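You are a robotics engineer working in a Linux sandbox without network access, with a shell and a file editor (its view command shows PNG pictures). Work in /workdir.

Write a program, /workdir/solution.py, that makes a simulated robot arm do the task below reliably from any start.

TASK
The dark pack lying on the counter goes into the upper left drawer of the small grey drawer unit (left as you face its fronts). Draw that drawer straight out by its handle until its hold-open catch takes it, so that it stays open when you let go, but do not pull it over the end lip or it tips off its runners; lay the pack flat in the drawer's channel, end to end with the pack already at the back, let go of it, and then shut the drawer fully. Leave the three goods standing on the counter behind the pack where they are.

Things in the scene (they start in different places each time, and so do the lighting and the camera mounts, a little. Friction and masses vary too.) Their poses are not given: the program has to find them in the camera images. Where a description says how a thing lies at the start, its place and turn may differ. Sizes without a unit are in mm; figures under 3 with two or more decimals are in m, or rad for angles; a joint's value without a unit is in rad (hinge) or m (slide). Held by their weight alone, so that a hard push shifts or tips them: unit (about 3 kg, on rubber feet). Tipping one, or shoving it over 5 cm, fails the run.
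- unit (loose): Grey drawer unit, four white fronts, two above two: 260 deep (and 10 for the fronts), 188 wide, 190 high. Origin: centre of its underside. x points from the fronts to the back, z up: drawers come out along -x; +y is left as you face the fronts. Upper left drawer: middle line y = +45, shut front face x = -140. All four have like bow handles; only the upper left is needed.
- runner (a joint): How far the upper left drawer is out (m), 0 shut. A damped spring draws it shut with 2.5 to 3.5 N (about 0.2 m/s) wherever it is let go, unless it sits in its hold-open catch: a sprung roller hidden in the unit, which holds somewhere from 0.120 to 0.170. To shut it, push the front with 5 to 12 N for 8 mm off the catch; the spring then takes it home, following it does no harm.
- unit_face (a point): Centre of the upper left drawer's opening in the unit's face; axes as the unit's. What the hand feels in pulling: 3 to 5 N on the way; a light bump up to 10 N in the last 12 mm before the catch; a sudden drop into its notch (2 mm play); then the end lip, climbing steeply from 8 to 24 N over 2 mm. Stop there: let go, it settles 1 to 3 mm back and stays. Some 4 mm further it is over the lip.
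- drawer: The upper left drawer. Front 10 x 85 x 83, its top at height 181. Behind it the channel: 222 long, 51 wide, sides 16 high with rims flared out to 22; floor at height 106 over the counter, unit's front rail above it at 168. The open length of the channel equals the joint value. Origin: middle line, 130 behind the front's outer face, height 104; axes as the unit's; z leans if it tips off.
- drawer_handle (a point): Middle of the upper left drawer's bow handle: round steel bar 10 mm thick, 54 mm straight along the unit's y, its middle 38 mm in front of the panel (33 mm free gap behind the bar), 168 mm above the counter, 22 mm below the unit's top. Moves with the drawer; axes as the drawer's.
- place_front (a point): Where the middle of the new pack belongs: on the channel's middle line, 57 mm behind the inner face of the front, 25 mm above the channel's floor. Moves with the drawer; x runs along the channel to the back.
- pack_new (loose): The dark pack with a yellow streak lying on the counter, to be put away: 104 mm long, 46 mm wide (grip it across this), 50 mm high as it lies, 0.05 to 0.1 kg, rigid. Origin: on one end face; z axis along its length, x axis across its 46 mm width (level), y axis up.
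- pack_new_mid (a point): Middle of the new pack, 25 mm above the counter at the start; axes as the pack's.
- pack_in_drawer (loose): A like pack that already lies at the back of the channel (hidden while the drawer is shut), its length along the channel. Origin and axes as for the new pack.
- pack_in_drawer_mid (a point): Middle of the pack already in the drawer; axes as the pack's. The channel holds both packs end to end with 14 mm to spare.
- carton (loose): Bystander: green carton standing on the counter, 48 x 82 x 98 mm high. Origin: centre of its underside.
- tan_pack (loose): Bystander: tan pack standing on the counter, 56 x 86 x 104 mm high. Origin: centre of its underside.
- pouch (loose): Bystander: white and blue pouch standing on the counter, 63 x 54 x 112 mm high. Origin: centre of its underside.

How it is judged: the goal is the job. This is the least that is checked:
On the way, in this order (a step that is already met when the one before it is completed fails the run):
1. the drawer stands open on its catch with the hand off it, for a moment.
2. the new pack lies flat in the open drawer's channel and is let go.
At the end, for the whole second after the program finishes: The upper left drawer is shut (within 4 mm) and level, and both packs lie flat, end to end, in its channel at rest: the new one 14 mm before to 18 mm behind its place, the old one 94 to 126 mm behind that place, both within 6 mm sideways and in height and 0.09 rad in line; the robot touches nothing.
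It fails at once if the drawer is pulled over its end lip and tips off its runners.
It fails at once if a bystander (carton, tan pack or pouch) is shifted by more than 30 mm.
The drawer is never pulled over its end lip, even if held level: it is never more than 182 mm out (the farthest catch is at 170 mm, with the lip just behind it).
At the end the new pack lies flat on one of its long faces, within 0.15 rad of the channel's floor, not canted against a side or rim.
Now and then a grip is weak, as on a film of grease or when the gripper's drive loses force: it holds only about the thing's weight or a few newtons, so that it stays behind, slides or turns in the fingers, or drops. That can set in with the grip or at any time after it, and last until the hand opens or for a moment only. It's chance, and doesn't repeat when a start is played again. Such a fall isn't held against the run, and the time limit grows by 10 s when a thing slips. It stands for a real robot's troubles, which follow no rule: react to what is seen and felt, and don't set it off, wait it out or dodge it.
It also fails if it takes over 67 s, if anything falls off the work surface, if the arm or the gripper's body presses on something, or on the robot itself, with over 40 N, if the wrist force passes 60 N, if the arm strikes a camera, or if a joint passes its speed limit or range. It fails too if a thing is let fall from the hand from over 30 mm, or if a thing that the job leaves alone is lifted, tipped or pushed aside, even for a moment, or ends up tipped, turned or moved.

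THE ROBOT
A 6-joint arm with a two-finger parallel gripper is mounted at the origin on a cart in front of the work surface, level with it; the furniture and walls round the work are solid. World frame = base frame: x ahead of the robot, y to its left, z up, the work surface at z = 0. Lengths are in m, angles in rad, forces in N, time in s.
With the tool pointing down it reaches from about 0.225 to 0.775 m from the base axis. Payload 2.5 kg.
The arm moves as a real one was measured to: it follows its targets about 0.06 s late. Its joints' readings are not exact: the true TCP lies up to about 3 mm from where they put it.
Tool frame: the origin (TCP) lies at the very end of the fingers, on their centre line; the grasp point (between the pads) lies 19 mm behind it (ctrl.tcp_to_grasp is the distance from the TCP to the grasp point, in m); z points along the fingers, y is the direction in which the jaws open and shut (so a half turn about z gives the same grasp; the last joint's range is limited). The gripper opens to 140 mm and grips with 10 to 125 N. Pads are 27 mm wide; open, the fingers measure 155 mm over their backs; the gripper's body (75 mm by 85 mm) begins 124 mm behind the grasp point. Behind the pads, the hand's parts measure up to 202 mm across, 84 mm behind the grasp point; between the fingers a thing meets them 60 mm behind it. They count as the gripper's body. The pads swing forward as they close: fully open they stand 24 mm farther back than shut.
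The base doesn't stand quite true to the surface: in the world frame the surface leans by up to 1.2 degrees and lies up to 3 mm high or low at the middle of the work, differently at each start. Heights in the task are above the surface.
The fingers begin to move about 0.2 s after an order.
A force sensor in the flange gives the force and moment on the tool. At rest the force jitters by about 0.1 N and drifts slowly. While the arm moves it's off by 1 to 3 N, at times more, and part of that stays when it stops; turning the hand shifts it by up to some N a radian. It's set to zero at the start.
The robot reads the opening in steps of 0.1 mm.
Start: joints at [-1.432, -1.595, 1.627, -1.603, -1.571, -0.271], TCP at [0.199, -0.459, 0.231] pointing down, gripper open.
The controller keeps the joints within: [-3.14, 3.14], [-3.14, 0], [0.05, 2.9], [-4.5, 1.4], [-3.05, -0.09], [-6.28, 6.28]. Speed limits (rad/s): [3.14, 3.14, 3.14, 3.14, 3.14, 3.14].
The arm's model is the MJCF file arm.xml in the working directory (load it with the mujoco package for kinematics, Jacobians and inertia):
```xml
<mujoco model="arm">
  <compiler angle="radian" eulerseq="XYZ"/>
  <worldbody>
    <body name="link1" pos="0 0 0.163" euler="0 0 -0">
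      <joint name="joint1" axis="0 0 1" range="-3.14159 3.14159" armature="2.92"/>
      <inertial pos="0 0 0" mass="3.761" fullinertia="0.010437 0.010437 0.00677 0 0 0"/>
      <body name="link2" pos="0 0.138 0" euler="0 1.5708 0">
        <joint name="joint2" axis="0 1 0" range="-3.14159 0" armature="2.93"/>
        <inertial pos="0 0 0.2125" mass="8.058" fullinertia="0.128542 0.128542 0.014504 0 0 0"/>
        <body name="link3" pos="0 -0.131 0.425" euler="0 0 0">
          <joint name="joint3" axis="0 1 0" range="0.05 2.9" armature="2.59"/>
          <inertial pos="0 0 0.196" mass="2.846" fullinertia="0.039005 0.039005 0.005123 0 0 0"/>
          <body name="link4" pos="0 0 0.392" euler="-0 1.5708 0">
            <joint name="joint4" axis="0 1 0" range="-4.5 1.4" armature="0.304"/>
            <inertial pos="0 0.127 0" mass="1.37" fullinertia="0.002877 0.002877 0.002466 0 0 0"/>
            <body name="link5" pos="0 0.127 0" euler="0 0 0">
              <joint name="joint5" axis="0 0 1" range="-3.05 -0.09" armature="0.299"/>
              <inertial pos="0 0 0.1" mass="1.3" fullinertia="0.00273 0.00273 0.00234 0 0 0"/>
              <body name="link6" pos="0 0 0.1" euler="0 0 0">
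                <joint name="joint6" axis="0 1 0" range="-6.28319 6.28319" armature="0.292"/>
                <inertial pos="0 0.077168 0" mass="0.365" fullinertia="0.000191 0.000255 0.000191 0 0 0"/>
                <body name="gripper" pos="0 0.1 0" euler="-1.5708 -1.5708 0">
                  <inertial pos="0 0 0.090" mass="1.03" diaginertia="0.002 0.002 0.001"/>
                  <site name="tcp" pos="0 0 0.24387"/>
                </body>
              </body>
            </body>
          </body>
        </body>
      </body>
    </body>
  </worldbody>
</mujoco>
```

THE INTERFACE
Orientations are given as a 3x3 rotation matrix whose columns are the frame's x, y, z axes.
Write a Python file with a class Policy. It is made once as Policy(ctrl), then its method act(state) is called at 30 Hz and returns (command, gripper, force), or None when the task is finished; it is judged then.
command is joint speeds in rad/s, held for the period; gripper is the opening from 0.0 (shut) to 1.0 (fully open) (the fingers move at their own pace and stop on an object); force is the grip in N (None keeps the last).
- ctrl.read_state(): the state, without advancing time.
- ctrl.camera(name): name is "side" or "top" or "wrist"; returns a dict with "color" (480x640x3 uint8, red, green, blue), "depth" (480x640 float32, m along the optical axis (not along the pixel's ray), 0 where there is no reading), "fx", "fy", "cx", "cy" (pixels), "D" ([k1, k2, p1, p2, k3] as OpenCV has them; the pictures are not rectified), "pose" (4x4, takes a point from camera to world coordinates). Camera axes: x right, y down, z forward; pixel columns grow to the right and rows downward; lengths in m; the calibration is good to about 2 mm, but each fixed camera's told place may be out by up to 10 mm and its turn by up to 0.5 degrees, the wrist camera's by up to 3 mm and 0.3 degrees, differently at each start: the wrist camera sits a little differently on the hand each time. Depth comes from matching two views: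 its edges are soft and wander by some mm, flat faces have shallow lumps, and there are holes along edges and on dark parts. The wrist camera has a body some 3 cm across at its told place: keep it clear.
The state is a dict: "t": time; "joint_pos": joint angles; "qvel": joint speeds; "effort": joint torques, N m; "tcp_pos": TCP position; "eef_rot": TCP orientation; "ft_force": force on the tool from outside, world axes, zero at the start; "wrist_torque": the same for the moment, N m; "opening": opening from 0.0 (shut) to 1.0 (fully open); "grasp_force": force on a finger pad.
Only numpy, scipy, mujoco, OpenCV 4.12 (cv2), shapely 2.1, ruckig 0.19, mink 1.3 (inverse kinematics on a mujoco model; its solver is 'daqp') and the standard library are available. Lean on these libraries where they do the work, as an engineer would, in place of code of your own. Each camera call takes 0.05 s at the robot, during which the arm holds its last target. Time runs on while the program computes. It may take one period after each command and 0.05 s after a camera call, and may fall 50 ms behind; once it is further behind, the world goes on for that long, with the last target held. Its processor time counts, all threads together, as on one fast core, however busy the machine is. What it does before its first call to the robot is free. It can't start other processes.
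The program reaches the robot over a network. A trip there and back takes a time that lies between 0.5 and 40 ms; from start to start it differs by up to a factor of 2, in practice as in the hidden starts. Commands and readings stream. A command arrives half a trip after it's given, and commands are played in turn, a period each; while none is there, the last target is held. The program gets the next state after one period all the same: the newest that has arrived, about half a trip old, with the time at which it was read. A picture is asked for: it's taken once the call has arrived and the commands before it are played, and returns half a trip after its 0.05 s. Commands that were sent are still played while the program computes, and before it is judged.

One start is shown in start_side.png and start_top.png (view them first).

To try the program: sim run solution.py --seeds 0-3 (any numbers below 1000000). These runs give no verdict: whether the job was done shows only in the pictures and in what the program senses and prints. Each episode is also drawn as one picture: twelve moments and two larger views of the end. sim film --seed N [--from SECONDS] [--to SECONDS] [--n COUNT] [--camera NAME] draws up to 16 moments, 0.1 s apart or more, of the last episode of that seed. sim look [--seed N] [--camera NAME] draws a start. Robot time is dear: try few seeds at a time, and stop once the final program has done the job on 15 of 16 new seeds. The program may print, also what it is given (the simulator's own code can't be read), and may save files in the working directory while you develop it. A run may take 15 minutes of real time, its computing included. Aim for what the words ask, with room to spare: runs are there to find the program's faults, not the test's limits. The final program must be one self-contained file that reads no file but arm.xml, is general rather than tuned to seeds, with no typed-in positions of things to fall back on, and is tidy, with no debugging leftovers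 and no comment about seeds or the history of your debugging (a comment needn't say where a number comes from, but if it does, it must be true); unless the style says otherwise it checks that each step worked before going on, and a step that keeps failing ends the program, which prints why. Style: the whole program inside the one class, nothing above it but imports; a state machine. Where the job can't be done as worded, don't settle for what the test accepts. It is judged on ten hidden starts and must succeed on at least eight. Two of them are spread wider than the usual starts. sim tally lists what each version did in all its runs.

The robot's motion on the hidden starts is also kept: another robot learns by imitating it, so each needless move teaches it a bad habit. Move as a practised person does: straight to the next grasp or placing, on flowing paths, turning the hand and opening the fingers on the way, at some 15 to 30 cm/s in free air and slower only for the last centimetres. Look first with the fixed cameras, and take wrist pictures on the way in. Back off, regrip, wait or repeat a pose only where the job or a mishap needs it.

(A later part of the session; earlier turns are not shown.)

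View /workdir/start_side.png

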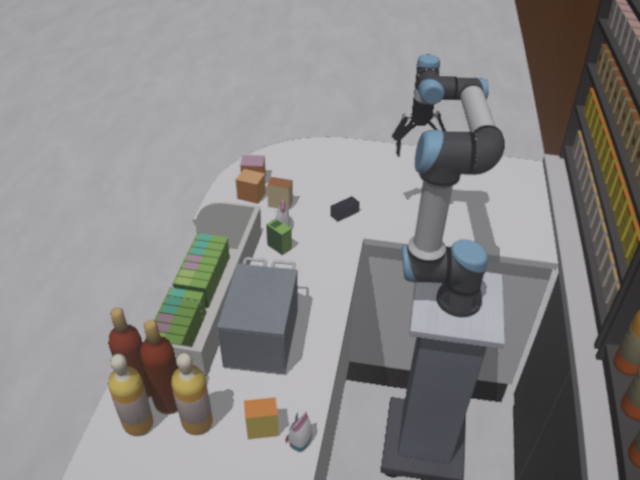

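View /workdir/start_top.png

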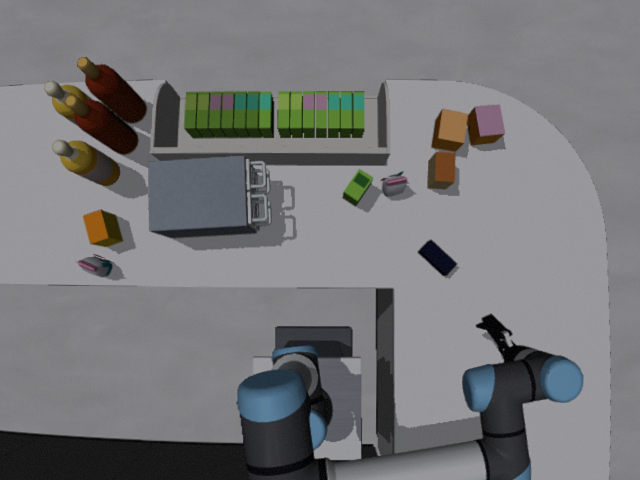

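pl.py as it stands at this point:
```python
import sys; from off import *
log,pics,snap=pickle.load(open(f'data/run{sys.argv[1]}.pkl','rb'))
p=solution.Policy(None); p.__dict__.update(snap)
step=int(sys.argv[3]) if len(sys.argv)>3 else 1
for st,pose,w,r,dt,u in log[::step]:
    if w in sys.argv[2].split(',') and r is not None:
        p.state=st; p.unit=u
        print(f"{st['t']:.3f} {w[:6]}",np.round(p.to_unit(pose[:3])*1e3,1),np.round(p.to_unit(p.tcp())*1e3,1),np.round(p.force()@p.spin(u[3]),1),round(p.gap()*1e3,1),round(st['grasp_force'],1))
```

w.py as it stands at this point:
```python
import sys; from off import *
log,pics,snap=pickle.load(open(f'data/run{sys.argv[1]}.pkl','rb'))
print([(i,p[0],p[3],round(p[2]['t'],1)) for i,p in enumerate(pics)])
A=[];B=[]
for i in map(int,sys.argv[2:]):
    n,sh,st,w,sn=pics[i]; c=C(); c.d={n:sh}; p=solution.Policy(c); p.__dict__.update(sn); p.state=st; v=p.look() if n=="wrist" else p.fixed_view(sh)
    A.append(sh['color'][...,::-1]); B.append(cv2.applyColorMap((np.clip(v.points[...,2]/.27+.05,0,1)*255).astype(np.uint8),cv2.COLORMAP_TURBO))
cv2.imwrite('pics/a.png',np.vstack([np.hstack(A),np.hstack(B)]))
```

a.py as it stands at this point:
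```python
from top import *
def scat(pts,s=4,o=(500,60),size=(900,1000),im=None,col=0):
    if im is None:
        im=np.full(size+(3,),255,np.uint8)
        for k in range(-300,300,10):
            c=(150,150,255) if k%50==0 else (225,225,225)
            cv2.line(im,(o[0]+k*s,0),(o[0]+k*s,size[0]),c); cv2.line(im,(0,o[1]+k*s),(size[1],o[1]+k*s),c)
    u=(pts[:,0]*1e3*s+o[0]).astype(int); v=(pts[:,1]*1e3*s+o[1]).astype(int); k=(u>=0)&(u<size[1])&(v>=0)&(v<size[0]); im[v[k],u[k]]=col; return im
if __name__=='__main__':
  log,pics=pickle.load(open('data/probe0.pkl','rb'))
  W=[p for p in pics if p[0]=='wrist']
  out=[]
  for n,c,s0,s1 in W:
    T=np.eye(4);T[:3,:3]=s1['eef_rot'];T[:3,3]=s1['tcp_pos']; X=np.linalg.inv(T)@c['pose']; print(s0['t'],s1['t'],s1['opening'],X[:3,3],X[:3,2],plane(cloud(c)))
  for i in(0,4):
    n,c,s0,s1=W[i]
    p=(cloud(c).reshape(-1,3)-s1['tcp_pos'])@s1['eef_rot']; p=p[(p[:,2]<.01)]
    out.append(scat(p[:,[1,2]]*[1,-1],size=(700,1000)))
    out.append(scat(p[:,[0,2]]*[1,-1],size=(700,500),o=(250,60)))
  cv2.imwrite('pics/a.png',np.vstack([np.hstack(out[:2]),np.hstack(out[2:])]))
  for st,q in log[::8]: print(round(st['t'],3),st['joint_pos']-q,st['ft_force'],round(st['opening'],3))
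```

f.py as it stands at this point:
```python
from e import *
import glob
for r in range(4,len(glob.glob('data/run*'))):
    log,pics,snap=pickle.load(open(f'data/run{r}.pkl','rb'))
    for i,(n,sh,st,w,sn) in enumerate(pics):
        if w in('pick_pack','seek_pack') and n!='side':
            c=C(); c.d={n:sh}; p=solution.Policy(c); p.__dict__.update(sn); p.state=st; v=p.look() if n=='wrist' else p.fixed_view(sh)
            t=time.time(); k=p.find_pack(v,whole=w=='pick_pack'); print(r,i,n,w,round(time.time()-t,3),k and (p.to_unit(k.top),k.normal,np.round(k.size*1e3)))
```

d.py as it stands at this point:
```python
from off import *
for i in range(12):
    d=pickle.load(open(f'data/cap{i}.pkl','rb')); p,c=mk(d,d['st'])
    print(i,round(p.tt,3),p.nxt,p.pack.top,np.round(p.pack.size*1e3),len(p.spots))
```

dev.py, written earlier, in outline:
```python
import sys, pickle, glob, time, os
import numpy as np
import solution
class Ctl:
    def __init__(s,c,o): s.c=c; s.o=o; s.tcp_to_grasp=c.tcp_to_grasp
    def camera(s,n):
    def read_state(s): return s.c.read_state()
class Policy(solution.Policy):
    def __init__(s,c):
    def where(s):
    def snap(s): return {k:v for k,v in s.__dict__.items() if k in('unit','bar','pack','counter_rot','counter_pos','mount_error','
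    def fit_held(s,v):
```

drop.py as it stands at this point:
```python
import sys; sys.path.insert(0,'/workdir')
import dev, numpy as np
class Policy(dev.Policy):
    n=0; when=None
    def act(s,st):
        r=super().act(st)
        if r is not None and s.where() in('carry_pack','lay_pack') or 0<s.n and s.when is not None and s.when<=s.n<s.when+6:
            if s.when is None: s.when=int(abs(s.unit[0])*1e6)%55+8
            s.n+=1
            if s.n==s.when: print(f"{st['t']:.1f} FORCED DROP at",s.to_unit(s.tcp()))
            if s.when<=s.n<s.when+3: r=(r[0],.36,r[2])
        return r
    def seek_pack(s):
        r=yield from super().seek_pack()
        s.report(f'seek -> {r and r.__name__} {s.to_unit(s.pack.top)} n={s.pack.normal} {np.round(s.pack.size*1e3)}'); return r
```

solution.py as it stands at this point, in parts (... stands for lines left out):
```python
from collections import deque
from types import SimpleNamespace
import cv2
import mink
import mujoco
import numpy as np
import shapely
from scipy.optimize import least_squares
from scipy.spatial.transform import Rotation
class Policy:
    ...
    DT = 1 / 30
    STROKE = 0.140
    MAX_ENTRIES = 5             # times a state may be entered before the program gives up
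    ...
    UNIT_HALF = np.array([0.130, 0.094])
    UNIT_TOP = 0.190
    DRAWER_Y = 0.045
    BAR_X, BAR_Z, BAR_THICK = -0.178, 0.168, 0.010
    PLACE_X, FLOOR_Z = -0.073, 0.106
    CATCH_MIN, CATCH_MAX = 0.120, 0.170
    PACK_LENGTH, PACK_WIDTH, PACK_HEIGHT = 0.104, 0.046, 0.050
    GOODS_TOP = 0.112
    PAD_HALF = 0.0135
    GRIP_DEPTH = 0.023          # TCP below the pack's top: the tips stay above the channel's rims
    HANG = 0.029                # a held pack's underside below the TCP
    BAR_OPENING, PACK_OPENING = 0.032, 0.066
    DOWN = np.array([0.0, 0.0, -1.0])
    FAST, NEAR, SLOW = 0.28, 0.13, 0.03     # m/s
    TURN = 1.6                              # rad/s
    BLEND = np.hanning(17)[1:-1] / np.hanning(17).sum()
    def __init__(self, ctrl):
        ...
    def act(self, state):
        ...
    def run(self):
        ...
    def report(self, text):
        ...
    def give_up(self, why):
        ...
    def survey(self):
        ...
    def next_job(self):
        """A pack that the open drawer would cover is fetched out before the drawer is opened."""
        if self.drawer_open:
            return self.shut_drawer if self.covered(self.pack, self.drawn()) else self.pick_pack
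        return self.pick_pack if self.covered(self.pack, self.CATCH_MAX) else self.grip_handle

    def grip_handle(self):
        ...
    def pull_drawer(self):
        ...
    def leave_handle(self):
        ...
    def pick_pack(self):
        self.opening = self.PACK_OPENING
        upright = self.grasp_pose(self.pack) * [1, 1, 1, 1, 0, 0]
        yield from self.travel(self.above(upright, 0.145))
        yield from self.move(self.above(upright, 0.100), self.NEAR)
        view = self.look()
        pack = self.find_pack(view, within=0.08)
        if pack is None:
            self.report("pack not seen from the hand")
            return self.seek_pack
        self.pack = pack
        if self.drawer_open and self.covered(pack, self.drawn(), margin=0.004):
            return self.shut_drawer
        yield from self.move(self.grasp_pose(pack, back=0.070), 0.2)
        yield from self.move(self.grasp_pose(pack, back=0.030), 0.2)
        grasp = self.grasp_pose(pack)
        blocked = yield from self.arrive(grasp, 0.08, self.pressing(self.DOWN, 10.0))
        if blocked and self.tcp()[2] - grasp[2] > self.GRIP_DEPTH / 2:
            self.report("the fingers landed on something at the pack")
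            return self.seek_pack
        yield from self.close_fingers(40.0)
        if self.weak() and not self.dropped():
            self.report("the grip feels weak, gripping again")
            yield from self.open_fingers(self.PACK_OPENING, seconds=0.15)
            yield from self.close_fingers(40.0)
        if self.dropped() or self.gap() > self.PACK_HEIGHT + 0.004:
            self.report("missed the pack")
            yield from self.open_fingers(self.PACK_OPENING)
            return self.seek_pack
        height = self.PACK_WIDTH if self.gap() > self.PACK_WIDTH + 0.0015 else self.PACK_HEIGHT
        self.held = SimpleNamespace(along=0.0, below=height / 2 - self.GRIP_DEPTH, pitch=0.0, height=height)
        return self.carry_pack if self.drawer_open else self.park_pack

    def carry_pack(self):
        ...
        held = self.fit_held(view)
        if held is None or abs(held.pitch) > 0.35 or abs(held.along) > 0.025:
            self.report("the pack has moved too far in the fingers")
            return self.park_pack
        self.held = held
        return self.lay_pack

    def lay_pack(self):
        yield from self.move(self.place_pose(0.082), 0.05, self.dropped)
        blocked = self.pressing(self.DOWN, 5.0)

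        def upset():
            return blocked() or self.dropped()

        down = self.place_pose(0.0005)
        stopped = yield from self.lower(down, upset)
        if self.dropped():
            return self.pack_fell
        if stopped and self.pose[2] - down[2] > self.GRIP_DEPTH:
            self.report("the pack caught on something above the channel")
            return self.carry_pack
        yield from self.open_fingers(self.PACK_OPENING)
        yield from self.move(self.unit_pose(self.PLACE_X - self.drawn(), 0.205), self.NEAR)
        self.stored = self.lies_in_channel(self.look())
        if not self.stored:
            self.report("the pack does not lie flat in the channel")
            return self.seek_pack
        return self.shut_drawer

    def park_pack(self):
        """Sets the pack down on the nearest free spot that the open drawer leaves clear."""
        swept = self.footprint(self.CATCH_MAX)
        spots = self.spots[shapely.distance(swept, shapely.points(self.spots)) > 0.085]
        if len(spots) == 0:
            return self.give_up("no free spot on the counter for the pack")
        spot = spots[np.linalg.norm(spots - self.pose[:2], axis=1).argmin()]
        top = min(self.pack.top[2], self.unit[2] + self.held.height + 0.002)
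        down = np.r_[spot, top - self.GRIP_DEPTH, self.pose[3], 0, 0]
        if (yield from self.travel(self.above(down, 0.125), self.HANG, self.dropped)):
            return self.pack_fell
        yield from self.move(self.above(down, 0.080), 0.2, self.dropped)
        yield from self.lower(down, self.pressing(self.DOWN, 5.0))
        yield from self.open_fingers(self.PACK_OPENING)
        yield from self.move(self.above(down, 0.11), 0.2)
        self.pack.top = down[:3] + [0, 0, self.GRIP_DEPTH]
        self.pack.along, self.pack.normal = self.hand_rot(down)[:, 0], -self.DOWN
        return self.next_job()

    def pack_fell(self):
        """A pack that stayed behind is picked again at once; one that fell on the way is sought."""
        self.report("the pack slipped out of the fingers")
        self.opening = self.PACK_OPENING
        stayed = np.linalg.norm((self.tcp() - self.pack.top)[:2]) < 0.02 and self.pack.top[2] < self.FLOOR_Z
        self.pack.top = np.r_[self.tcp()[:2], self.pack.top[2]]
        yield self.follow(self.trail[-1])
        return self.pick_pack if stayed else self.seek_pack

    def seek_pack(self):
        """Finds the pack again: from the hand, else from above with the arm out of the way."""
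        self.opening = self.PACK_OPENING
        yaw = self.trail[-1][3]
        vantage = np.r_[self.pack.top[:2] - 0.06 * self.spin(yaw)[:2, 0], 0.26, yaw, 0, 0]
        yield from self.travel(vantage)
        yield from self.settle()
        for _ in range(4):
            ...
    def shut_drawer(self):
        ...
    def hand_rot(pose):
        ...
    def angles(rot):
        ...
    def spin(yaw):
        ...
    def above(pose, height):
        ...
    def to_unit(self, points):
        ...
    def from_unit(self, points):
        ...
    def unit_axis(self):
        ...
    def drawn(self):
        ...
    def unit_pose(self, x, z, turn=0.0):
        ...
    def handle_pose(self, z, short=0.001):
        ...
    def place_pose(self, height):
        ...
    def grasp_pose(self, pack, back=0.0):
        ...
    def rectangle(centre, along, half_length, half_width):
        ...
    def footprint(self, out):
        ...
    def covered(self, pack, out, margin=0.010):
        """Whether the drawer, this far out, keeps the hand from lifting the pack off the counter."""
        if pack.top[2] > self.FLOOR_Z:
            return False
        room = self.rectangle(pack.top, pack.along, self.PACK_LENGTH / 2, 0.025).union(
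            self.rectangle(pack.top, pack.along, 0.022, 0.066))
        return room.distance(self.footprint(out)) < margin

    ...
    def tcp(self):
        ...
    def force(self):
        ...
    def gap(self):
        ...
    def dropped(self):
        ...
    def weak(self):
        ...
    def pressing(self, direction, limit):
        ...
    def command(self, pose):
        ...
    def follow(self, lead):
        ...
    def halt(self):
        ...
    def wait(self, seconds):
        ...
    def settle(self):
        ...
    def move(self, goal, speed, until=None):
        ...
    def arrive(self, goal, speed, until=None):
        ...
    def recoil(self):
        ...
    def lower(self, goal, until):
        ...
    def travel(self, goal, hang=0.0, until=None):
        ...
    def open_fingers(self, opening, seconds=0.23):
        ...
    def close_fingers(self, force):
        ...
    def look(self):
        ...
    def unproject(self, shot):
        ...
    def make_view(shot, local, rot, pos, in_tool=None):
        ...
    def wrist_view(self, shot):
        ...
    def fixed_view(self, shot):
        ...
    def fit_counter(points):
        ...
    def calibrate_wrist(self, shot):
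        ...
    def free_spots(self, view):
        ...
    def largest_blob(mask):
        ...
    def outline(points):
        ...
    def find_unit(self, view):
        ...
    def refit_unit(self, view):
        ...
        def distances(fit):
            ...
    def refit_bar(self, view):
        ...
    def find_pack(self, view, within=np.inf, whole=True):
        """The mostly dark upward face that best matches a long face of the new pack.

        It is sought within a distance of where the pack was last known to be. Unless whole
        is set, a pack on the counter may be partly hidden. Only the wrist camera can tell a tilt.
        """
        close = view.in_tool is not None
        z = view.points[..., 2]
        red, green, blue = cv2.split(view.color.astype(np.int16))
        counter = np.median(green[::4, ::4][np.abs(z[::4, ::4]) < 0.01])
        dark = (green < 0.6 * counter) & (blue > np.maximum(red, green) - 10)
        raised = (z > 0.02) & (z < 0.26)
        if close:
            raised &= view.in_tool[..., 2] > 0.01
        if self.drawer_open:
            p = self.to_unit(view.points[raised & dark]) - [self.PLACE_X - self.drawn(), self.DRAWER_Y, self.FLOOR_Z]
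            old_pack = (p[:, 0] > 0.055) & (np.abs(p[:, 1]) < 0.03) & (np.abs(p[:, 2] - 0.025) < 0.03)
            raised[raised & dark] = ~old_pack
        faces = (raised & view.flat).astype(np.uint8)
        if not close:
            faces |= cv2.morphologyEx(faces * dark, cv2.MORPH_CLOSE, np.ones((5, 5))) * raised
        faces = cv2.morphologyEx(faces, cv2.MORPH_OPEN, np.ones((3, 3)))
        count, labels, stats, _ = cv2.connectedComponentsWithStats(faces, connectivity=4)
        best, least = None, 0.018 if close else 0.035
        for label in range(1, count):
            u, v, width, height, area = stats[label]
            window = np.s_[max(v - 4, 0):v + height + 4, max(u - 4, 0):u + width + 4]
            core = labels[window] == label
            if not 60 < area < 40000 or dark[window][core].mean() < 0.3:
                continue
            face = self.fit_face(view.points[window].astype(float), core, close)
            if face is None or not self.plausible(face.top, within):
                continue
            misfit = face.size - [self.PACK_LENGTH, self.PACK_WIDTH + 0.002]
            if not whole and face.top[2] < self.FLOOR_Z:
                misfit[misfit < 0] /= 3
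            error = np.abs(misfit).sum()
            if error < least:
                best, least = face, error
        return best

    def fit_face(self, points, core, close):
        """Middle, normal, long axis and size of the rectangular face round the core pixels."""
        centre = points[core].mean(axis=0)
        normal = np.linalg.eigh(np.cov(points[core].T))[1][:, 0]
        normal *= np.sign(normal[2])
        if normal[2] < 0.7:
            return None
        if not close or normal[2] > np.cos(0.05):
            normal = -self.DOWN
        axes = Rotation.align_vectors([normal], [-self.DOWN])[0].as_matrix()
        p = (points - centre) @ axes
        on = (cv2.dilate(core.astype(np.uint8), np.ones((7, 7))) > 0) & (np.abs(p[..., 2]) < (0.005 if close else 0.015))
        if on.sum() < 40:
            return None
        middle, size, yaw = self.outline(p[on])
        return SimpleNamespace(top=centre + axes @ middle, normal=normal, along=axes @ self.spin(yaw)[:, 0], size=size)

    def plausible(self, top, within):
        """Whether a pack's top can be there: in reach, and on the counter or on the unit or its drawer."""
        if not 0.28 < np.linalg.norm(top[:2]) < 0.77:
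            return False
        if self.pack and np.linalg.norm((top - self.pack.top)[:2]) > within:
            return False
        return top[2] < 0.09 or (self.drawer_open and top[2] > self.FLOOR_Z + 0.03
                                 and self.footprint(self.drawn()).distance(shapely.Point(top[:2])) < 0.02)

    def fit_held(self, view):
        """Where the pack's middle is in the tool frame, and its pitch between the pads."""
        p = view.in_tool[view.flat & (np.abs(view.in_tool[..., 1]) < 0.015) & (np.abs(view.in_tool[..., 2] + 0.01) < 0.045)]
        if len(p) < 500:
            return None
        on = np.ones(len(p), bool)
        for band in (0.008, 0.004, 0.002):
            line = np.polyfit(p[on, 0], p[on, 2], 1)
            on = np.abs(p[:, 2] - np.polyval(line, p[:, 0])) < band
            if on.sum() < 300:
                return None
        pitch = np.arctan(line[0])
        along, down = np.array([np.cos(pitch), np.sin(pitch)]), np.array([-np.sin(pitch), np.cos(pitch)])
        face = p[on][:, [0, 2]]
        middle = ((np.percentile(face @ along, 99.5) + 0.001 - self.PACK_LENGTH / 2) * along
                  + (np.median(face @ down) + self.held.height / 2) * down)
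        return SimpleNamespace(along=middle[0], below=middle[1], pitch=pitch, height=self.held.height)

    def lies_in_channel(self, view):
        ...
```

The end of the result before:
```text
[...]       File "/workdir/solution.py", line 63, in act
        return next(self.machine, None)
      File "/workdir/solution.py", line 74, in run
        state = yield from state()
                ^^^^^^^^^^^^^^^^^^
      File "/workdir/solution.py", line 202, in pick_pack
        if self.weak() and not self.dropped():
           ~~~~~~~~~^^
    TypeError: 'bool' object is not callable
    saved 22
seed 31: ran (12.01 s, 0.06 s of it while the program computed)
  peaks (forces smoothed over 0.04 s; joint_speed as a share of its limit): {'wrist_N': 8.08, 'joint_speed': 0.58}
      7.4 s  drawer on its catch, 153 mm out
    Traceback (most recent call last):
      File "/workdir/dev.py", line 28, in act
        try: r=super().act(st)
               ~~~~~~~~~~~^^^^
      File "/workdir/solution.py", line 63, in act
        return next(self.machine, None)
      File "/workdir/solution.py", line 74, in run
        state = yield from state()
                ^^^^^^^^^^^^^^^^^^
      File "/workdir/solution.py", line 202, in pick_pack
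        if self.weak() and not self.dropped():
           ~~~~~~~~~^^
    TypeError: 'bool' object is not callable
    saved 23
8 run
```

```bash
cd /workdir; sed -i 's/weak=False$/wasweak=False/; s/s\.weak/s.wasweak/g' dev.py; sim run drop.py --seeds 24-29 | grep -v -E "drawn|printed|weak=False"
```

```text
seed 24: ran (23.49 s, 0.05 s of it while the program computed)
  peaks (forces smoothed over 0.04 s; joint_speed as a share of its limit): {'wrist_N': 8.41, 'joint_speed': 0.61}
      7.4 s  drawer on its catch, 148 mm out
    11.0 FORCED DROP at [-0.5786  0.0371  0.1289]
     11.2 [weak=True] carry_pack f=0.0 gap=49.4 z=0.161
     11.3 s  the pack slipped out of the fingers
     12.3 s  seek -> pick_pack [-0.4911  0.08    0.051 ] n=[-0. -0.  1.] [103.  47.]
     16.6 s  held [ 0.0013  0.0012 -0.0023]
     19.2 s  DBG channel 0.006 0.012 0.0503 2079
     22.0 s  done: pack in the channel, drawer shut
    saved 25
seed 25: ran (21.27 s, 0.05 s of it while the program computed)
  peaks (forces smoothed over 0.04 s; joint_speed as a share of its limit): {'wrist_N': 8.31, 'joint_speed': 0.61}
     11.6 s  drawer on its catch, 121 mm out
     15.8 s  held [-0.0001  0.0021  0.004 ]
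    16.1 FORCED DROP at [-0.194   0.0452  0.2265]
     16.3 [weak=True] lay_pack f=0.0 gap=49.3 z=0.211
     16.5 s  the pack slipped out of the fingers
     17.3 s  DBG channel 0.004 0.009 0.0504 1207
     17.3 s  seek -> shut_drawer [-0.194   0.0451  0.0514] n=[-0. -0.  1.] [105.  46.]
     19.8 s  done: pack in the channel, drawer shut
    saved 26
seed 26: ran (31.32 s, 0.05 s of it while the program computed)
  peaks (forces smoothed over 0.04 s; joint_speed as a share of its limit): {'wrist_N': 15.87, 'joint_speed': 0.55}
      7.3 s  drawer on its catch, 160 mm out
    11.7 FORCED DROP at [-0.26    0.06    0.2362]
     11.9 s  held [0.0005 0.0022 0.0063]
     12.0 [weak=True] lay_pack f=0.4 gap=47.0 z=0.231
     12.2 s  the pack slipped out of the fingers
     12.9 s  DBG channel -0.008 -0.533 0.0598 1220
     13.3 s  DBG channel -0.004 -0.540 0.0598 1206
     13.6 s  DBG channel -0.004 -0.551 0.0600 1206
     14.0 s  DBG channel -0.002 -0.535 0.0598 1211
     14.3 s  seek -> pick_pack [-0.2374  0.0554  0.1596] n=[-0.5318 -0.0475  0.8455] [104.  60.]
     17.6 s  held [ 0.001   0.0028 -0.0148]
     19.6 s  DBG channel -0.006 0.260 0.0572 1919
     19.6 s  the pack does not lie flat in the channel
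     20.5 s  DBG channel -0.009 0.315 0.0576 1119
     20.8 s  DBG channel -0.002 0.316 0.0577 1114
     21.2 s  DBG channel -0.003 0.306 0.0576 1104
     21.5 s  DBG channel -0.009 0.326 0.0577 1119
     21.9 s  seek -> pick_pack [-0.2301  0.0334  0.1595] n=[0.3565 0.0452 0.9332] [107.  54.]
     25.0 s  held [ 0.0008  0.0002 -0.0033]
     27.0 s  DBG channel 0.001 0.008 0.0471 2003
     29.9 s  done: pack in the channel, drawer shut
    saved 27
seed 27: ran (22.54 s, 0.05 s of it while the program computed)
  peaks (forces smoothed over 0.04 s; joint_speed as a share of its limit): {'wrist_N': 8.59, 'joint_speed': 0.6}
      7.8 s  drawer on its catch, 165 mm out
    12.4 FORCED DROP at [-0.3184  0.0456  0.2341]
     12.7 [weak=True] carry_pack f=0.0 gap=49.4 z=0.236
     12.7 s  held [0.0023 0.0385 0.1908]
     12.9 s  the pack slipped out of the fingers
     13.6 s  DBG channel 0.012 -0.000 -0.0001 954
     15.2 s  pack not in sight, it may lie under the drawer
     15.2 s  seek -> shut_drawer [-0.2405  0.0459  0.0502] n=[-0. -0.  1.] [104.  45.]
     21.1 s  giving up: the pack is nowhere to be seen lying on a long face
     21.1 s  seek -> None [-0.2406  0.0461  0.0503] n=[-0. -0.  1.] [104.  45.]
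    saved 24
seed 28: ran (39.25 s, 0.05 s of it while the program computed)
  peaks (forces smoothed over 0.04 s; joint_speed as a share of its limit): {'wrist_N': 8.58, 'joint_speed': 0.63}
      6.8 s  drawer on its catch, 123 mm out
    11.8 FORCED DROP at [-0.459   0.0634  0.2113]
     12.1 [weak=True] carry_pack f=0.0 gap=49.4 z=0.224
     12.2 s  the pack slipped out of the fingers
     13.2 s  seek -> shut_drawer [-0.29    0.1372  0.0512] n=[-0. -0.  1.] [104.  48.]
     16.9 s  seek -> pick_pack [-0.2872  0.1371  0.05  ] n=[-0. -0.  1.] [102.  45.]
     28.0 s  drawer on its catch, 123 mm out
     32.5 s  held [-0.0013  0.0021 -0.0044]
     35.1 s  DBG channel 0.008 0.009 0.0494 2067
     37.8 s  done: pack in the channel, drawer shut
    saved 29
seed 29: ran (21.32 s)
  peaks (forces smoothed over 0.04 s; joint_speed as a share of its limit): {'wrist_N': 8.91, 'joint_speed': 0.48}
      6.7 s  drawer on its catch, 127 mm out
      9.6 [weak=True] carry_pack f=18.9 gap=45.7 z=0.032
    9.8 FORCED DROP at [-0.5166  0.142   0.068 ]
     10.2 s  the pack slipped out of the fingers
     14.5 s  held [-0.0006  0.0011  0.0033]
     17.2 s  DBG channel 0.003 0.009 0.0505 2079
     19.9 s  done: pack in the channel, drawer shut
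    saved 28
6 run
```

```bash
cd /workdir; sim film --seed 27 --from 12.5 --to 15.5 --n 12 --camera top; python pl.py 27 lay_pack 1 | awk '($1>18.3 && $1<19.3) || ($1>25.9 && $1<26.7)'; python w.py 24 6 7 9 10
```

View /workdir/pics/a.png

```text
picture: /workdir/pics/part_2_27.png
18.333 lay_pa [-231.2   45.   177. ] [-231.2   45.   187.9] [-0.1  1.1 -0.6] 48.7 39.3
18.367 lay_pa [-231.2   45.   173.3] [-231.2   45.   183.9] [ 0.1  0.2 -0.9] 48.7 39.3
18.400 lay_pa [-231.2   45.   169.8] [-231.2   45.   179.9] [ 1.   0.5 -1.3] 48.7 39.3
18.433 lay_pa [-231.2   45.   166.6] [-231.2   45.1  176. ] [ 0.3  1.  -1.4] 48.7 39.3
18.467 lay_pa [-231.2   45.   163.8] [-231.1   45.1  172.3] [ 0.9  0.9 -1.5] 48.7 39.3
18.500 lay_pa [-231.2   45.   161.3] [-231.1   45.1  168.9] [ 0.5  1.4 -1.8] 48.7 39.3
18.533 lay_pa [-231.2   45.   159.2] [-231.1   45.1  165.8] [ 1.   1.1 -1.6] 48.7 39.3
18.567 lay_pa [-231.2   45.   157.5] [-231.1   45.1  163. ] [-0.   1.1 -2. ] 48.7 39.3
18.600 lay_pa [-231.2   45.   155.9] [-231.1   45.1  160.7] [ 0.5  1.3 -2. ] 48.7 39.3
18.633 lay_pa [-231.2   45.   154.6] [-231.1   45.1  158.6] [ 0.2  1.2 -1. ] 48.7 39.3
18.667 lay_pa [-231.2   45.   153.3] [-231.1   45.1  156.9] [ 0.3  1.1 -1.6] 48.7 39.3
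18.700 lay_pa [-231.2   45.   152.2] [-231.1   45.1  155.4] [ 0.8  1.1 -1.3] 48.7 39.3
18.733 lay_pa [-231.2   45.   151. ] [-231.1   45.1  154.1] [ 0.7  0.8 -1.2] 48.7 39.3
18.767 lay_pa [-231.2   45.   149.8] [-231.1   45.1  152.9] [ 0.9  1.2 -1. ] 48.7 39.3
18.800 lay_pa [-231.2   45.   148.7] [-231.2   45.1  151.7] [ 0.4  0.4 -0.3] 48.7 39.3
18.833 lay_pa [-231.2   45.   147.5] [-231.2   45.   150.6] [ 0.1 -1.2  0.1] 48.7 39.4
18.867 lay_pa [-231.2   45.   146.3] [-231.2   44.7  149.6] [ 0.2 -2.3  1.4] 48.7 39.5
18.900 lay_pa [-231.2   45.   145.2] [-231.3   44.5  148.6] [ 0.3 -4.3  2.2] 48.7 39.5
18.933 lay_pa [-231.3   44.3  147.5] [-231.3   44.3  147.5] [ 0.2 -5.   3.5] 48.7 39.6
18.967 lay_pa [-231.3   44.3  147.5] [-231.4   44.1  146.8] [ 0.4 -5.8  5.4] 48.7 40.1
19.000 lay_pa [-231.3   44.3  147.5] [-231.3   43.9  147. ] [ 0.7 -4.4  1.7] 48.7 39.4
19.033 lay_pa [-231.3   44.3  147.5] [-231.3   43.8  147.5] [ 0.5 -2.9  0.2] 48.7 39.3
19.067 lay_pa [-231.3   44.3  147.5] [-231.3   43.8  147.7] [ 0.4 -2.4 -0.1] 48.7 39.3
19.100 lay_pa [-231.3   44.3  147.5] [-231.3   43.8  147.8] [ 0.5 -2.6 -0.1] 48.7 39.3
19.133 lay_pa [-231.3   44.3  147.5] [-231.3   43.8  147.8] [ 0.  -2.4 -0.3] 48.7 39.3
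19.167 lay_pa [-231.3   44.3  147.5] [-231.3   43.8  147.8] [ 0.4 -2.8 -0.1] 48.7 39.3
19.200 lay_pa [-231.3   44.3  147.6] [-231.3   44.   147.7] [ 0.4  1.1 -0.6] 54.7 0.0
19.233 lay_pa [-231.3   44.3  147.7] [-231.3   44.2  147.6] [ 0.6  0.9 -0.4] 62.8 0.0
19.267 lay_pa [-231.3   44.3  147.9] [-231.3   44.3  147.6] [ 0.1  0.9 -0.4] 65.7 0.1
25.925 lay_pa [-231.    45.   154.9] [-230.9   45.1  160.5] [ 0.7  1.  -1.1] 48.3 40.9
25.958 lay_pa [-231.    45.   153.3] [-230.9   45.1  158.1] [ 0.8  1.4 -1.4] 48.3 40.9
25.992 lay_pa [-231.   45.  152.] [-230.9   45.1  156. ] [ 0.5  1.3 -1.3] 48.3 40.9
26.025 lay_pa [-231.    45.   150.8] [-230.9   45.1  154.3] [ 0.7  0.9 -0.8] 48.3 40.9
26.058 lay_pa [-231.    45.   149.6] [-230.9   45.1  152.8] [ 0.4  1.  -1.3] 48.3 40.9
26.092 lay_pa [-231.    45.   148.4] [-230.9   45.1  151.5] [-0.3  1.2 -0.8] 48.3 40.9
26.125 lay_pa [-231.    45.   147.2] [-230.9   45.1  150.3] [-0.3  1.1 -0.8] 48.3 40.9
26.158 lay_pa [-231.    45.   146.1] [-230.9   45.1  149.1] [ 0.2  1.3 -0.8] 48.3 40.9
26.192 lay_pa [-231.    45.   144.9] [-230.9   45.1  148. ] [ 0.4  0.9 -0.6] 48.3 40.9
26.225 lay_pa [-231.    45.   143.7] [-230.9   45.1  146.8] [ 0.6  1.1 -1. ] 48.3 40.9
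26.258 lay_pa [-230.9   45.   145.7] [-230.9   45.   145.7] [1.3 1.8 4.4] 48.3 41.4
26.292 lay_pa [-230.9   45.   145.7] [-231.    45.   144.9] [ 0.1  1.8 -2.1] 48.3 40.9
26.325 lay_pa [-230.9   45.   145.7] [-230.8   45.3  144.6] [ 0.7  1.1 -2.4] 48.3 40.9
26.358 lay_pa [-230.9   45.   145.7] [-230.8   45.2  145.1] [-0.2  1.6 -0.6] 48.3 40.9
26.392 lay_pa [-230.9   45.   145.7] [-230.9   45.2  145.4] [-0.   2.1 -0.5] 48.3 40.9
26.425 lay_pa [-230.9   45.   145.7] [-230.9   45.2  145.5] [ 0.1  1.7 -0.7] 48.3 40.9
26.458 lay_pa [-230.9   45.   145.7] [-230.9   45.2  145.6] [ 0.2  1.8 -0.7] 48.3 40.9
26.492 lay_pa [-230.9   45.   145.7] [-230.9   45.2  145.6] [ 0.3  1.3 -0.6] 48.3 40.9
26.525 lay_pa [-230.9   45.   145.7] [-230.9   45.1  145.6] [0.1 0.9 0.7] 54.1 0.0
26.558 lay_pa [-230.9   45.   145.8] [-230.9   45.1  145.6] [0.3 0.8 0.3] 62.2 0.0
26.592 lay_pa [-230.9   45.   146.1] [-230.9   45.   145.7] [0.2 0.7 0.2] 65.7 0.0
26.625 lay_pa [-230.9   45.   146.6] [-230.9   45.1  145.7] [ 0.2  0.4 -0.1] 66.0 0.0
26.658 lay_pa [-230.9   45.   147.5] [-230.9   45.1  145.9] [ 0.3  1.  -0.1] 66.0 0.0
26.692 lay_pa [-230.9   45.   148.8] [-230.9   45.1  146.2] [ 0.3  0.6 -0. ] 66.0 0.0
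[(0, 'top', 'survey', 0.0), (1, 'wrist', 'survey', 0.0), (2, 'wrist', 'grip_handle', 2.5), (3, 'wrist', 'leave_handle', 7.8), (4, 'wrist', 'pick_pack', 9.2), (5, 'wrist', 'carry_pack', 12.7), (6, 'wrist', 'seek_pack', 13.6), (7, 'top', 'seek_pack', 15.2), (8, 'wrist', 'shut_drawer', 18.7), (9, 'wrist', 'seek_pack', 19.5), (10, 'top', 'seek_pack', 21.1)]
```

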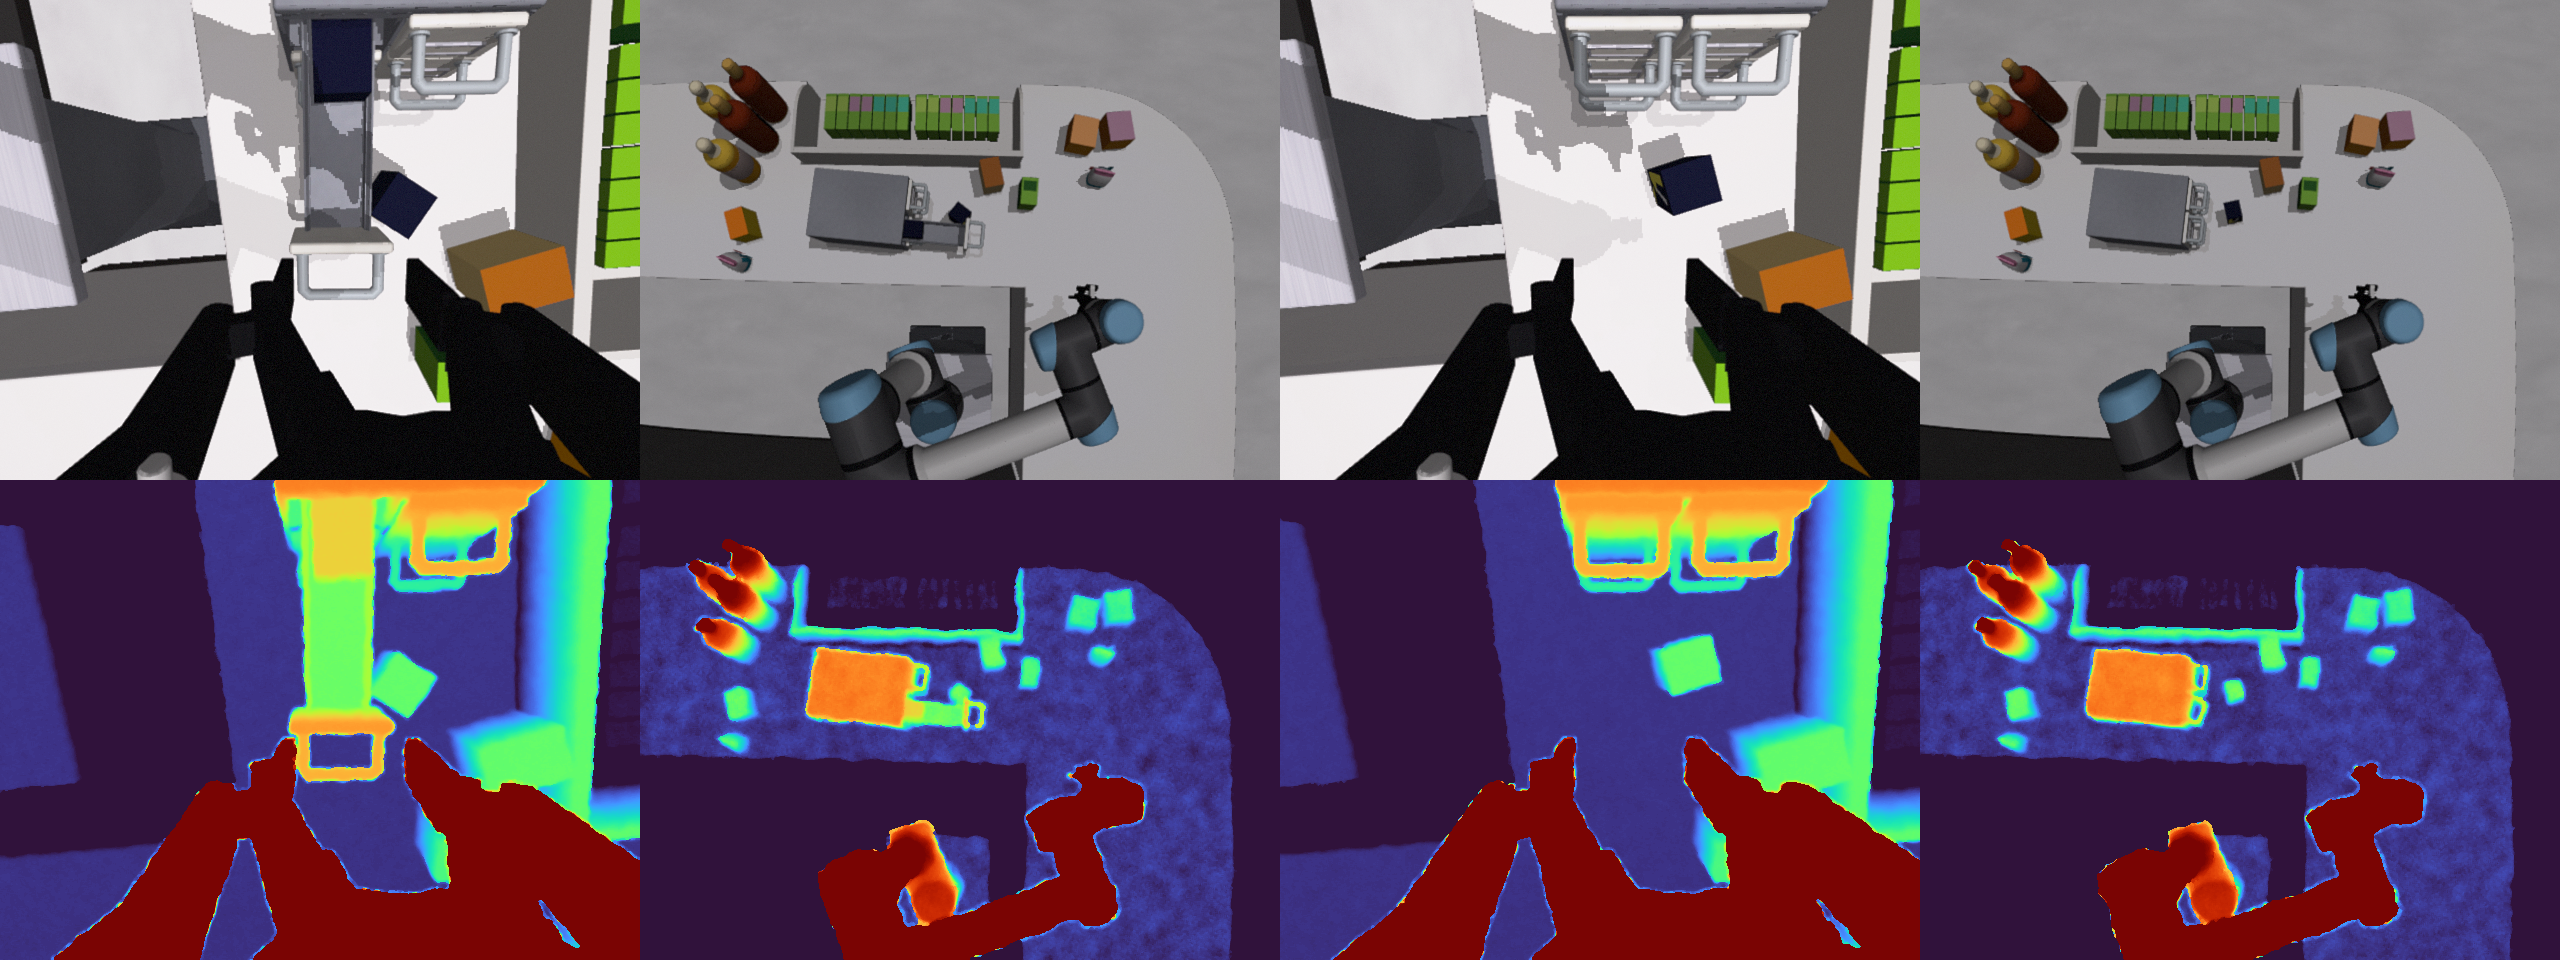

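```bash
cd /workdir; python - <<'E'
s=open('solution.py').read()
def rep(a,b):
    global s
    assert a in s,a
    s=s.replace(a,b)
a=s.index("    def lay_pack"); b=s.index("    def pack_fell")
s=s[:a]+'''    def lay_pack(self):
        """Lowers the pack into the channel, shifting away from a rim that it meets, and lets go."""
        yield from self.move(self.place_pose(0.082), 0.05, self.dropped)
        zero, blocked = self.force(), self.pressing(self.DOWN, 5.0)
        down = self.place_pose(0.0005)
        across = self.spin(self.unit[3])[:, 1]
        for _ in range(3):
            stopped = yield from self.lower(down, lambda: blocked() or self.dropped())
            if self.dropped():
                return self.pack_fell
            short = self.pose[2] - down[2] if stopped else 0.0
            if short < 0.010:
                break
            if short > 0.026:
                self.report("the pack caught on something above the channel")
                return self.carry_pack
            down[:3] += np.clip(2e-4 * (self.force() - zero) @ across, -0.001, 0.001) * across
            yield from self.wait(0.15)
        yield from self.open_fingers(self.PACK_OPENING)
        yield from self.move(self.unit_pose(self.PLACE_X - self.drawn(), 0.205), self.NEAR)
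        self.stored = self.lies_in_channel(self.look())
        if not self.stored:
            self.report("the pack does not lie flat in the channel")
            self.pack.top = self.tcp()
            return self.seek_pack
        return self.shut_drawer

    def park_pack(self):
        """Sets the pack down on the nearest free spot that the open drawer leaves clear.

        A pack that stood on end is set down leaning far over, so that it comes to lie flat.
        """
        swept = self.footprint(self.CATCH_MAX)
        spots = self.spots[shapely.distance(swept, shapely.points(self.spots)) > 0.085]
        if len(spots) == 0:
            return self.give_up("no free spot on the counter for the pack")
        spot = spots[np.linalg.norm(spots - self.pose[:2], axis=1).argmin()]
        top = min(self.pack.top[2], self.unit[2] + self.held.height + 0.002)
        down, hang = np.r_[spot, top - self.GRIP_DEPTH, self.pose[3], 0, 0], self.HANG
        if self.pack.on_end:
            lean, hang = 0.9, self.PACK_LENGTH - self.GRIP_DEPTH
            down[2] = self.unit[2] + hang * np.cos(lean) + self.PACK_HEIGHT / 2 * np.sin(lean)
            down[3:5] = np.arctan2(spot[1], spot[0]) + np.pi / 2, -lean
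        if (yield from self.travel(self.above(down, 0.125), hang, self.dropped)):
            return self.pack_fell
        yield from self.move(self.above(down, 0.080), 0.2, self.dropped)
        yield from self.lower(down, self.pressing(self.DOWN, 5.0))
        yield from self.open_fingers(self.PACK_OPENING)
        yield from self.move(self.above(down, 0.11), 0.2)
        self.pack = SimpleNamespace(top=np.r_[spot, top], normal=-self.DOWN, along=self.spin(down[3])[:, 0], on_end=False)
        return self.next_job()

'''+s[b:]
rep("return self.carry_pack if self.drawer_open else self.park_pack","return self.carry_pack if self.drawer_open and not pack.on_end else self.park_pack")
rep("return self.pick_pack if self.covered(self.pack, self.CATCH_MAX) else self.grip_handle","""in_the_way = self.pack.on_end or self.covered(self.pack, self.CATCH_MAX)
        return self.pick_pack if in_the_way else self.grip_handle""")
rep('''            if face is None or not self.plausible(face.top, within):
                continue
            misfit = face.size - [self.PACK_LENGTH, self.PACK_WIDTH + 0.002]
            if not whole and face.top[2] < self.FLOOR_Z:
''','''            if face is None or not self.plausible(face, within):
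                continue
            misfit = face.size - [self.PACK_HEIGHT if face.on_end else self.PACK_LENGTH, self.PACK_WIDTH + 0.002]
            if not whole and face.top[2] < self.PACK_HEIGHT + 0.01:
''')
rep('''        return SimpleNamespace(top=centre + axes @ middle, normal=normal, along=axes @ self.spin(yaw)[:, 0], size=size)
''','''        return SimpleNamespace(top=centre + axes @ middle, normal=normal, along=axes @ self.spin(yaw)[:, 0], size=size,
                               on_end=normal[2] == 1.0 and abs(centre[2] - self.PACK_LENGTH) < 0.008)
''')
a=s.index("    def plausible"); b=s.index("    def fit_held")
s=s[:a]+'''    def plausible(self, face, within):
        """Whether the pack can be there: in reach, and on the counter or on the unit or its open drawer."""
        xy, z = face.top[:2], face.top[2]
        if not 0.28 < np.linalg.norm(xy) < 0.77 or (self.pack and np.linalg.norm(xy - self.pack.top[:2]) > within):
            return False
        if z < 0.09:
            return True
        if self.pack is None:
            return False
        distance = self.footprint(max(0.0, self.drawn())).distance(shapely.Point(xy))
        return distance > 0 if face.on_end else distance < 0.02 and z > self.FLOOR_Z + 0.03

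'''+s[b:]
rep("matches a long face of the new pack","matches a face of the new pack")
rep("is set, a pack on the counter may","is set, a pack lying on the counter may")
rep("the pack is nowhere to be seen lying on a long face","the pack is nowhere to be seen within reach")
rep('''        if pack.top[2] > self.FLOOR_Z:
            return False
''','''        if pack.top[2] > self.FLOOR_Z + 0.03:
            return False
''')
open('solution.py','w').write(s)
E
python f.py | grep -E "^(13|15|24) "; python d.py | wc -l; cat > stand.py <<'E'
import sys; sys.path.insert(0,'/workdir')
import drop, dev, numpy as np
class Policy(dev.Policy):
    """first carry: stand the pack on end (or roll it on its side) at its own spot"""
    done=False
    def carry_pack(s):
        if s.done: return (yield from super().carry_pack())
        s.done=True
        p=s.trail[-1].copy(); yaw=np.arctan2(p[1],p[0])+np.pi/2
        side=int(abs(s.unit[0])*1e5)%2
        yield from s.open_fingers(.13 if side else .066)
        yield from s.move(s.above(p,.12),.2)
        if side:
            g=p.copy(); g[3]+=np.pi/2 if p[3]<yaw else -np.pi/2
            yield from s.move(s.above(g,.12),.2); yield from s.arrive(g,.15); yield from s.close_fingers(40.)
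            yield from s.move(s.above(g,.12),.2); h=g.copy(); h[3:5]=yaw,-1.0; h[2]+=.008
        else:
            yield from s.arrive(p,.15); yield from s.close_fingers(40.)
            yield from s.move(s.above(p,.13),.2); h=p.copy(); h[3:5]=yaw,-1.35; h[2]+=.034
            if True:
                h[4]=-.0; yield from s.move(s.above(h,-.034),.15); yield from s.open_fingers(.066); 
                h[3]=p[3]; yield from s.move(s.above(p,.13),.2)
        s.report(f'setup side={side}')
        yield from s.move(s.above(h,.11),.2); yield from s.arrive(h,.08); yield from s.open_fingers(.135,.5); yield from s.move(s.above(h,.13),.2)
        return s.seek_pack
E
sed -i 's/s.when=int(abs(s.unit\[0\])\*1e6)%55+8/s.when=int(abs(s.unit[0])*1e6)%55+8/' drop.py
python - <<'E'
open('/workdir/stand.py','w').write('''import sys; sys.path.insert(0,'/workdir')
import dev, numpy as np
class Policy(dev.Policy):
    """First pick: turn the pack over on purpose (MODE end / side), then let the program recover."""
    done=False; MODE=open('mode.txt').read().strip()
    def pick_pack(s):
        if s.done: return (yield from super().pick_pack())
        s.done=True; side=s.MODE=='side'
        g=s.grasp_pose(s.pack); yaw=np.arctan2(g[1],g[0])+np.pi/2
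        s.opening=.07; yield from s.travel(s.above(g,.145)); yield from s.arrive(s.above(g,.11),.1)
        s.pack=s.find_pack(s.look(),within=.08); g=s.grasp_pose(s.pack); s.opening=.135 if side else .07
        if side: g[3]+=np.pi/2 if g[3]<yaw else -np.pi/2; g[2]-=.01
        else: g[4]=.55
        yield from s.move(s.above(g,.11),.2); yield from s.arrive(g,.12); yield from s.close_fingers(40.)
        yield from s.move(s.above(g,.14),.2); h=g.copy(); h[3:5]=yaw,-1.0; h[2]+=.016 if side else .031
        yield from s.move(s.above(h,.12),.2); yield from s.arrive(h,.08,s.pressing(s.DOWN,5)); yield from s.open_fingers(.138 if side else .07,.5); yield from s.move(s.above(h,.14),.2)
        s.report('SETUP done'); return s.seek_pack
    def seek_pack(s):
        r=yield from super().seek_pack()
        s.report(f'seek -> {r and r.__name__} {s.to_unit(s.pack.top)} n={s.pack.normal} end={s.pack.on_end}'); return r
''')
E
echo end > mode.txt; sim run stand.py --seeds 30-31 | grep -v -E "printed|weak=False"; echo side > mode.txt;  sim run stand.py --seeds 41-42 | grep -v -E "printed|weak=False"
```

```text
13 4 wrist pick_pack 0.005 (array([-0.5548,  0.1954,  0.0537]), array([-0., -0.,  1.]), array([105.,  47.]))
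13 5 wrist seek_pack 0.007 (array([-0.5672,  0.1733,  0.0531]), array([-0., -0.,  1.]), array([57., 47.]))
13 6 top seek_pack 0.006 None
13 7 wrist pick_pack 0.007 None
13 8 wrist seek_pack 0.015 None
13 9 top seek_pack 0.006 (array([-0.5607,  0.1892,  0.0538]), array([-0., -0.,  1.]), array([106.,  54.]))
13 10 wrist pick_pack 0.005 (array([-0.5697,  0.1982,  0.0538]), array([-0., -0.,  1.]), array([105.,  47.]))
15 2 wrist pick_pack 0.005 (array([-0.4179,  0.073 ,  0.0471]), array([-0., -0.,  1.]), array([104.,  46.]))
15 5 wrist pick_pack 0.006 (array([-0.4417,  0.085 ,  0.0507]), array([-0., -0.,  1.]), array([104.,  45.]))
15 6 wrist seek_pack 0.009 None
15 7 top seek_pack 0.006 (array([-0.4517,  0.0697,  0.0538]), array([-0., -0.,  1.]), array([97., 50.]))
15 8 top seek_pack 0.006 (array([-0.4526,  0.069 ,  0.0549]), array([-0., -0.,  1.]), array([97., 46.]))
15 9 wrist pick_pack 0.008 None
15 10 wrist seek_pack 0.01 None
15 12 wrist pick_pack 0.005 None
15 13 wrist seek_pack 0.006 None
15 14 top seek_pack 0.005 (array([-0.4492,  0.0716,  0.0541]), array([-0., -0.,  1.]), array([98., 48.]))
15 15 top seek_pack 0.005 (array([-0.4508,  0.0709,  0.0537]), array([-0., -0.,  1.]), array([98., 47.]))
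15 19 wrist pick_pack 0.007 (array([-0.4548,  0.0793,  0.051 ]), array([-0., -0.,  1.]), array([105.,  46.]))
24 4 wrist pick_pack 0.006 (array([-0.5654,  0.0477,  0.0509]), array([-0., -0.,  1.]), array([104.,  45.]))
24 6 wrist seek_pack 0.011 (array([-0.2729, -0.019 ,  0.1038]), array([-0., -0.,  1.]), array([51., 47.]))
24 7 top seek_pack 0.006 None
24 9 wrist seek_pack 0.009 (array([-0.2533, -0.0277,  0.1039]), array([-0., -0.,  1.]), array([49., 45.]))
24 10 top seek_pack 0.007 (array([-0.2506, -0.0368,  0.1067]), array([-0., -0.,  1.]), array([57., 45.]))
12
seed 30: ran (35.33 s, 0.05 s of it while the program computed)
  peaks (forces smoothed over 0.04 s; joint_speed as a share of its limit): {'wrist_N': 9.27, 'joint_speed': 0.62}
      7.3 s  drawer on its catch, 158 mm out
     15.6 s  SETUP done
     16.7 s  seek -> pick_pack [-0.4557  0.1209  0.1049] n=[-0. -0.  1.] end=True
     26.6 s  held [-0.0002  0.0018  0.0029]
     29.2 s  DBG channel 0.008 0.026 0.0501 2051
     32.1 s  the drawer is not shut
     33.9 s  done: pack in the channel, drawer shut
    saved 30
seed 31: ran (34.18 s, 0.05 s of it while the program computed)
  peaks (forces smoothed over 0.04 s; joint_speed as a share of its limit): {'wrist_N': 8.22, 'joint_speed': 0.75}
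      7.4 s  drawer on its catch, 153 mm out
     16.4 s  SETUP done
     17.5 s  seek -> pick_pack [-0.5209  0.0864  0.1056] n=[-0. -0.  1.] end=True
     21.4 [weak=True] park_pack f=12.1 gap=46.0 z=0.123
     27.3 s  held [0.0011 0.0017 0.0008]
     29.9 s  DBG channel 0.004 -0.013 0.0502 2080
     32.7 s  done: pack in the channel, drawer shut
    saved 31
seed 30 drawn, picture: /workdir/pics/film_48_30.png
seed 31 drawn, picture: /workdir/pics/film_48_31.png
2 run
seed 41: ran (31.07 s)
  peaks (forces smoothed over 0.04 s; joint_speed as a share of its limit): {'wrist_N': 10.8, 'joint_speed': 0.82}
      7.8 s  drawer on its catch, 161 mm out
     16.9 s  SETUP done
     18.0 s  seek -> pick_pack [-0.51    0.2738  0.05  ] n=[-0. -0.  1.] end=False
     23.2 s  held [0.0008 0.0004 0.0027]
     26.7 s  DBG channel -0.005 0.005 0.0473 2051
     29.6 s  done: pack in the channel, drawer shut
    saved 33
seed 42: ran (28.44 s)
  peaks (forces smoothed over 0.04 s; joint_speed as a share of its limit): {'wrist_N': 7.98, 'joint_speed': 0.52}
      6.5 s  drawer on its catch, 125 mm out
     15.4 s  SETUP done
     16.5 s  seek -> pick_pack [-0.5814  0.1249  0.047 ] n=[-0. -0.  1.] end=False
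     21.7 s  held [-0.0004 -0.0003  0.0012]
     24.3 s  DBG channel 0.008 0.006 0.0459 2010
     27.0 s  done: pack in the channel, drawer shut
    saved 32
seed 41 drawn, picture: /workdir/pics/film_50_41.png
seed 42 drawn, picture: /workdir/pics/film_50_42.png
2 run
```

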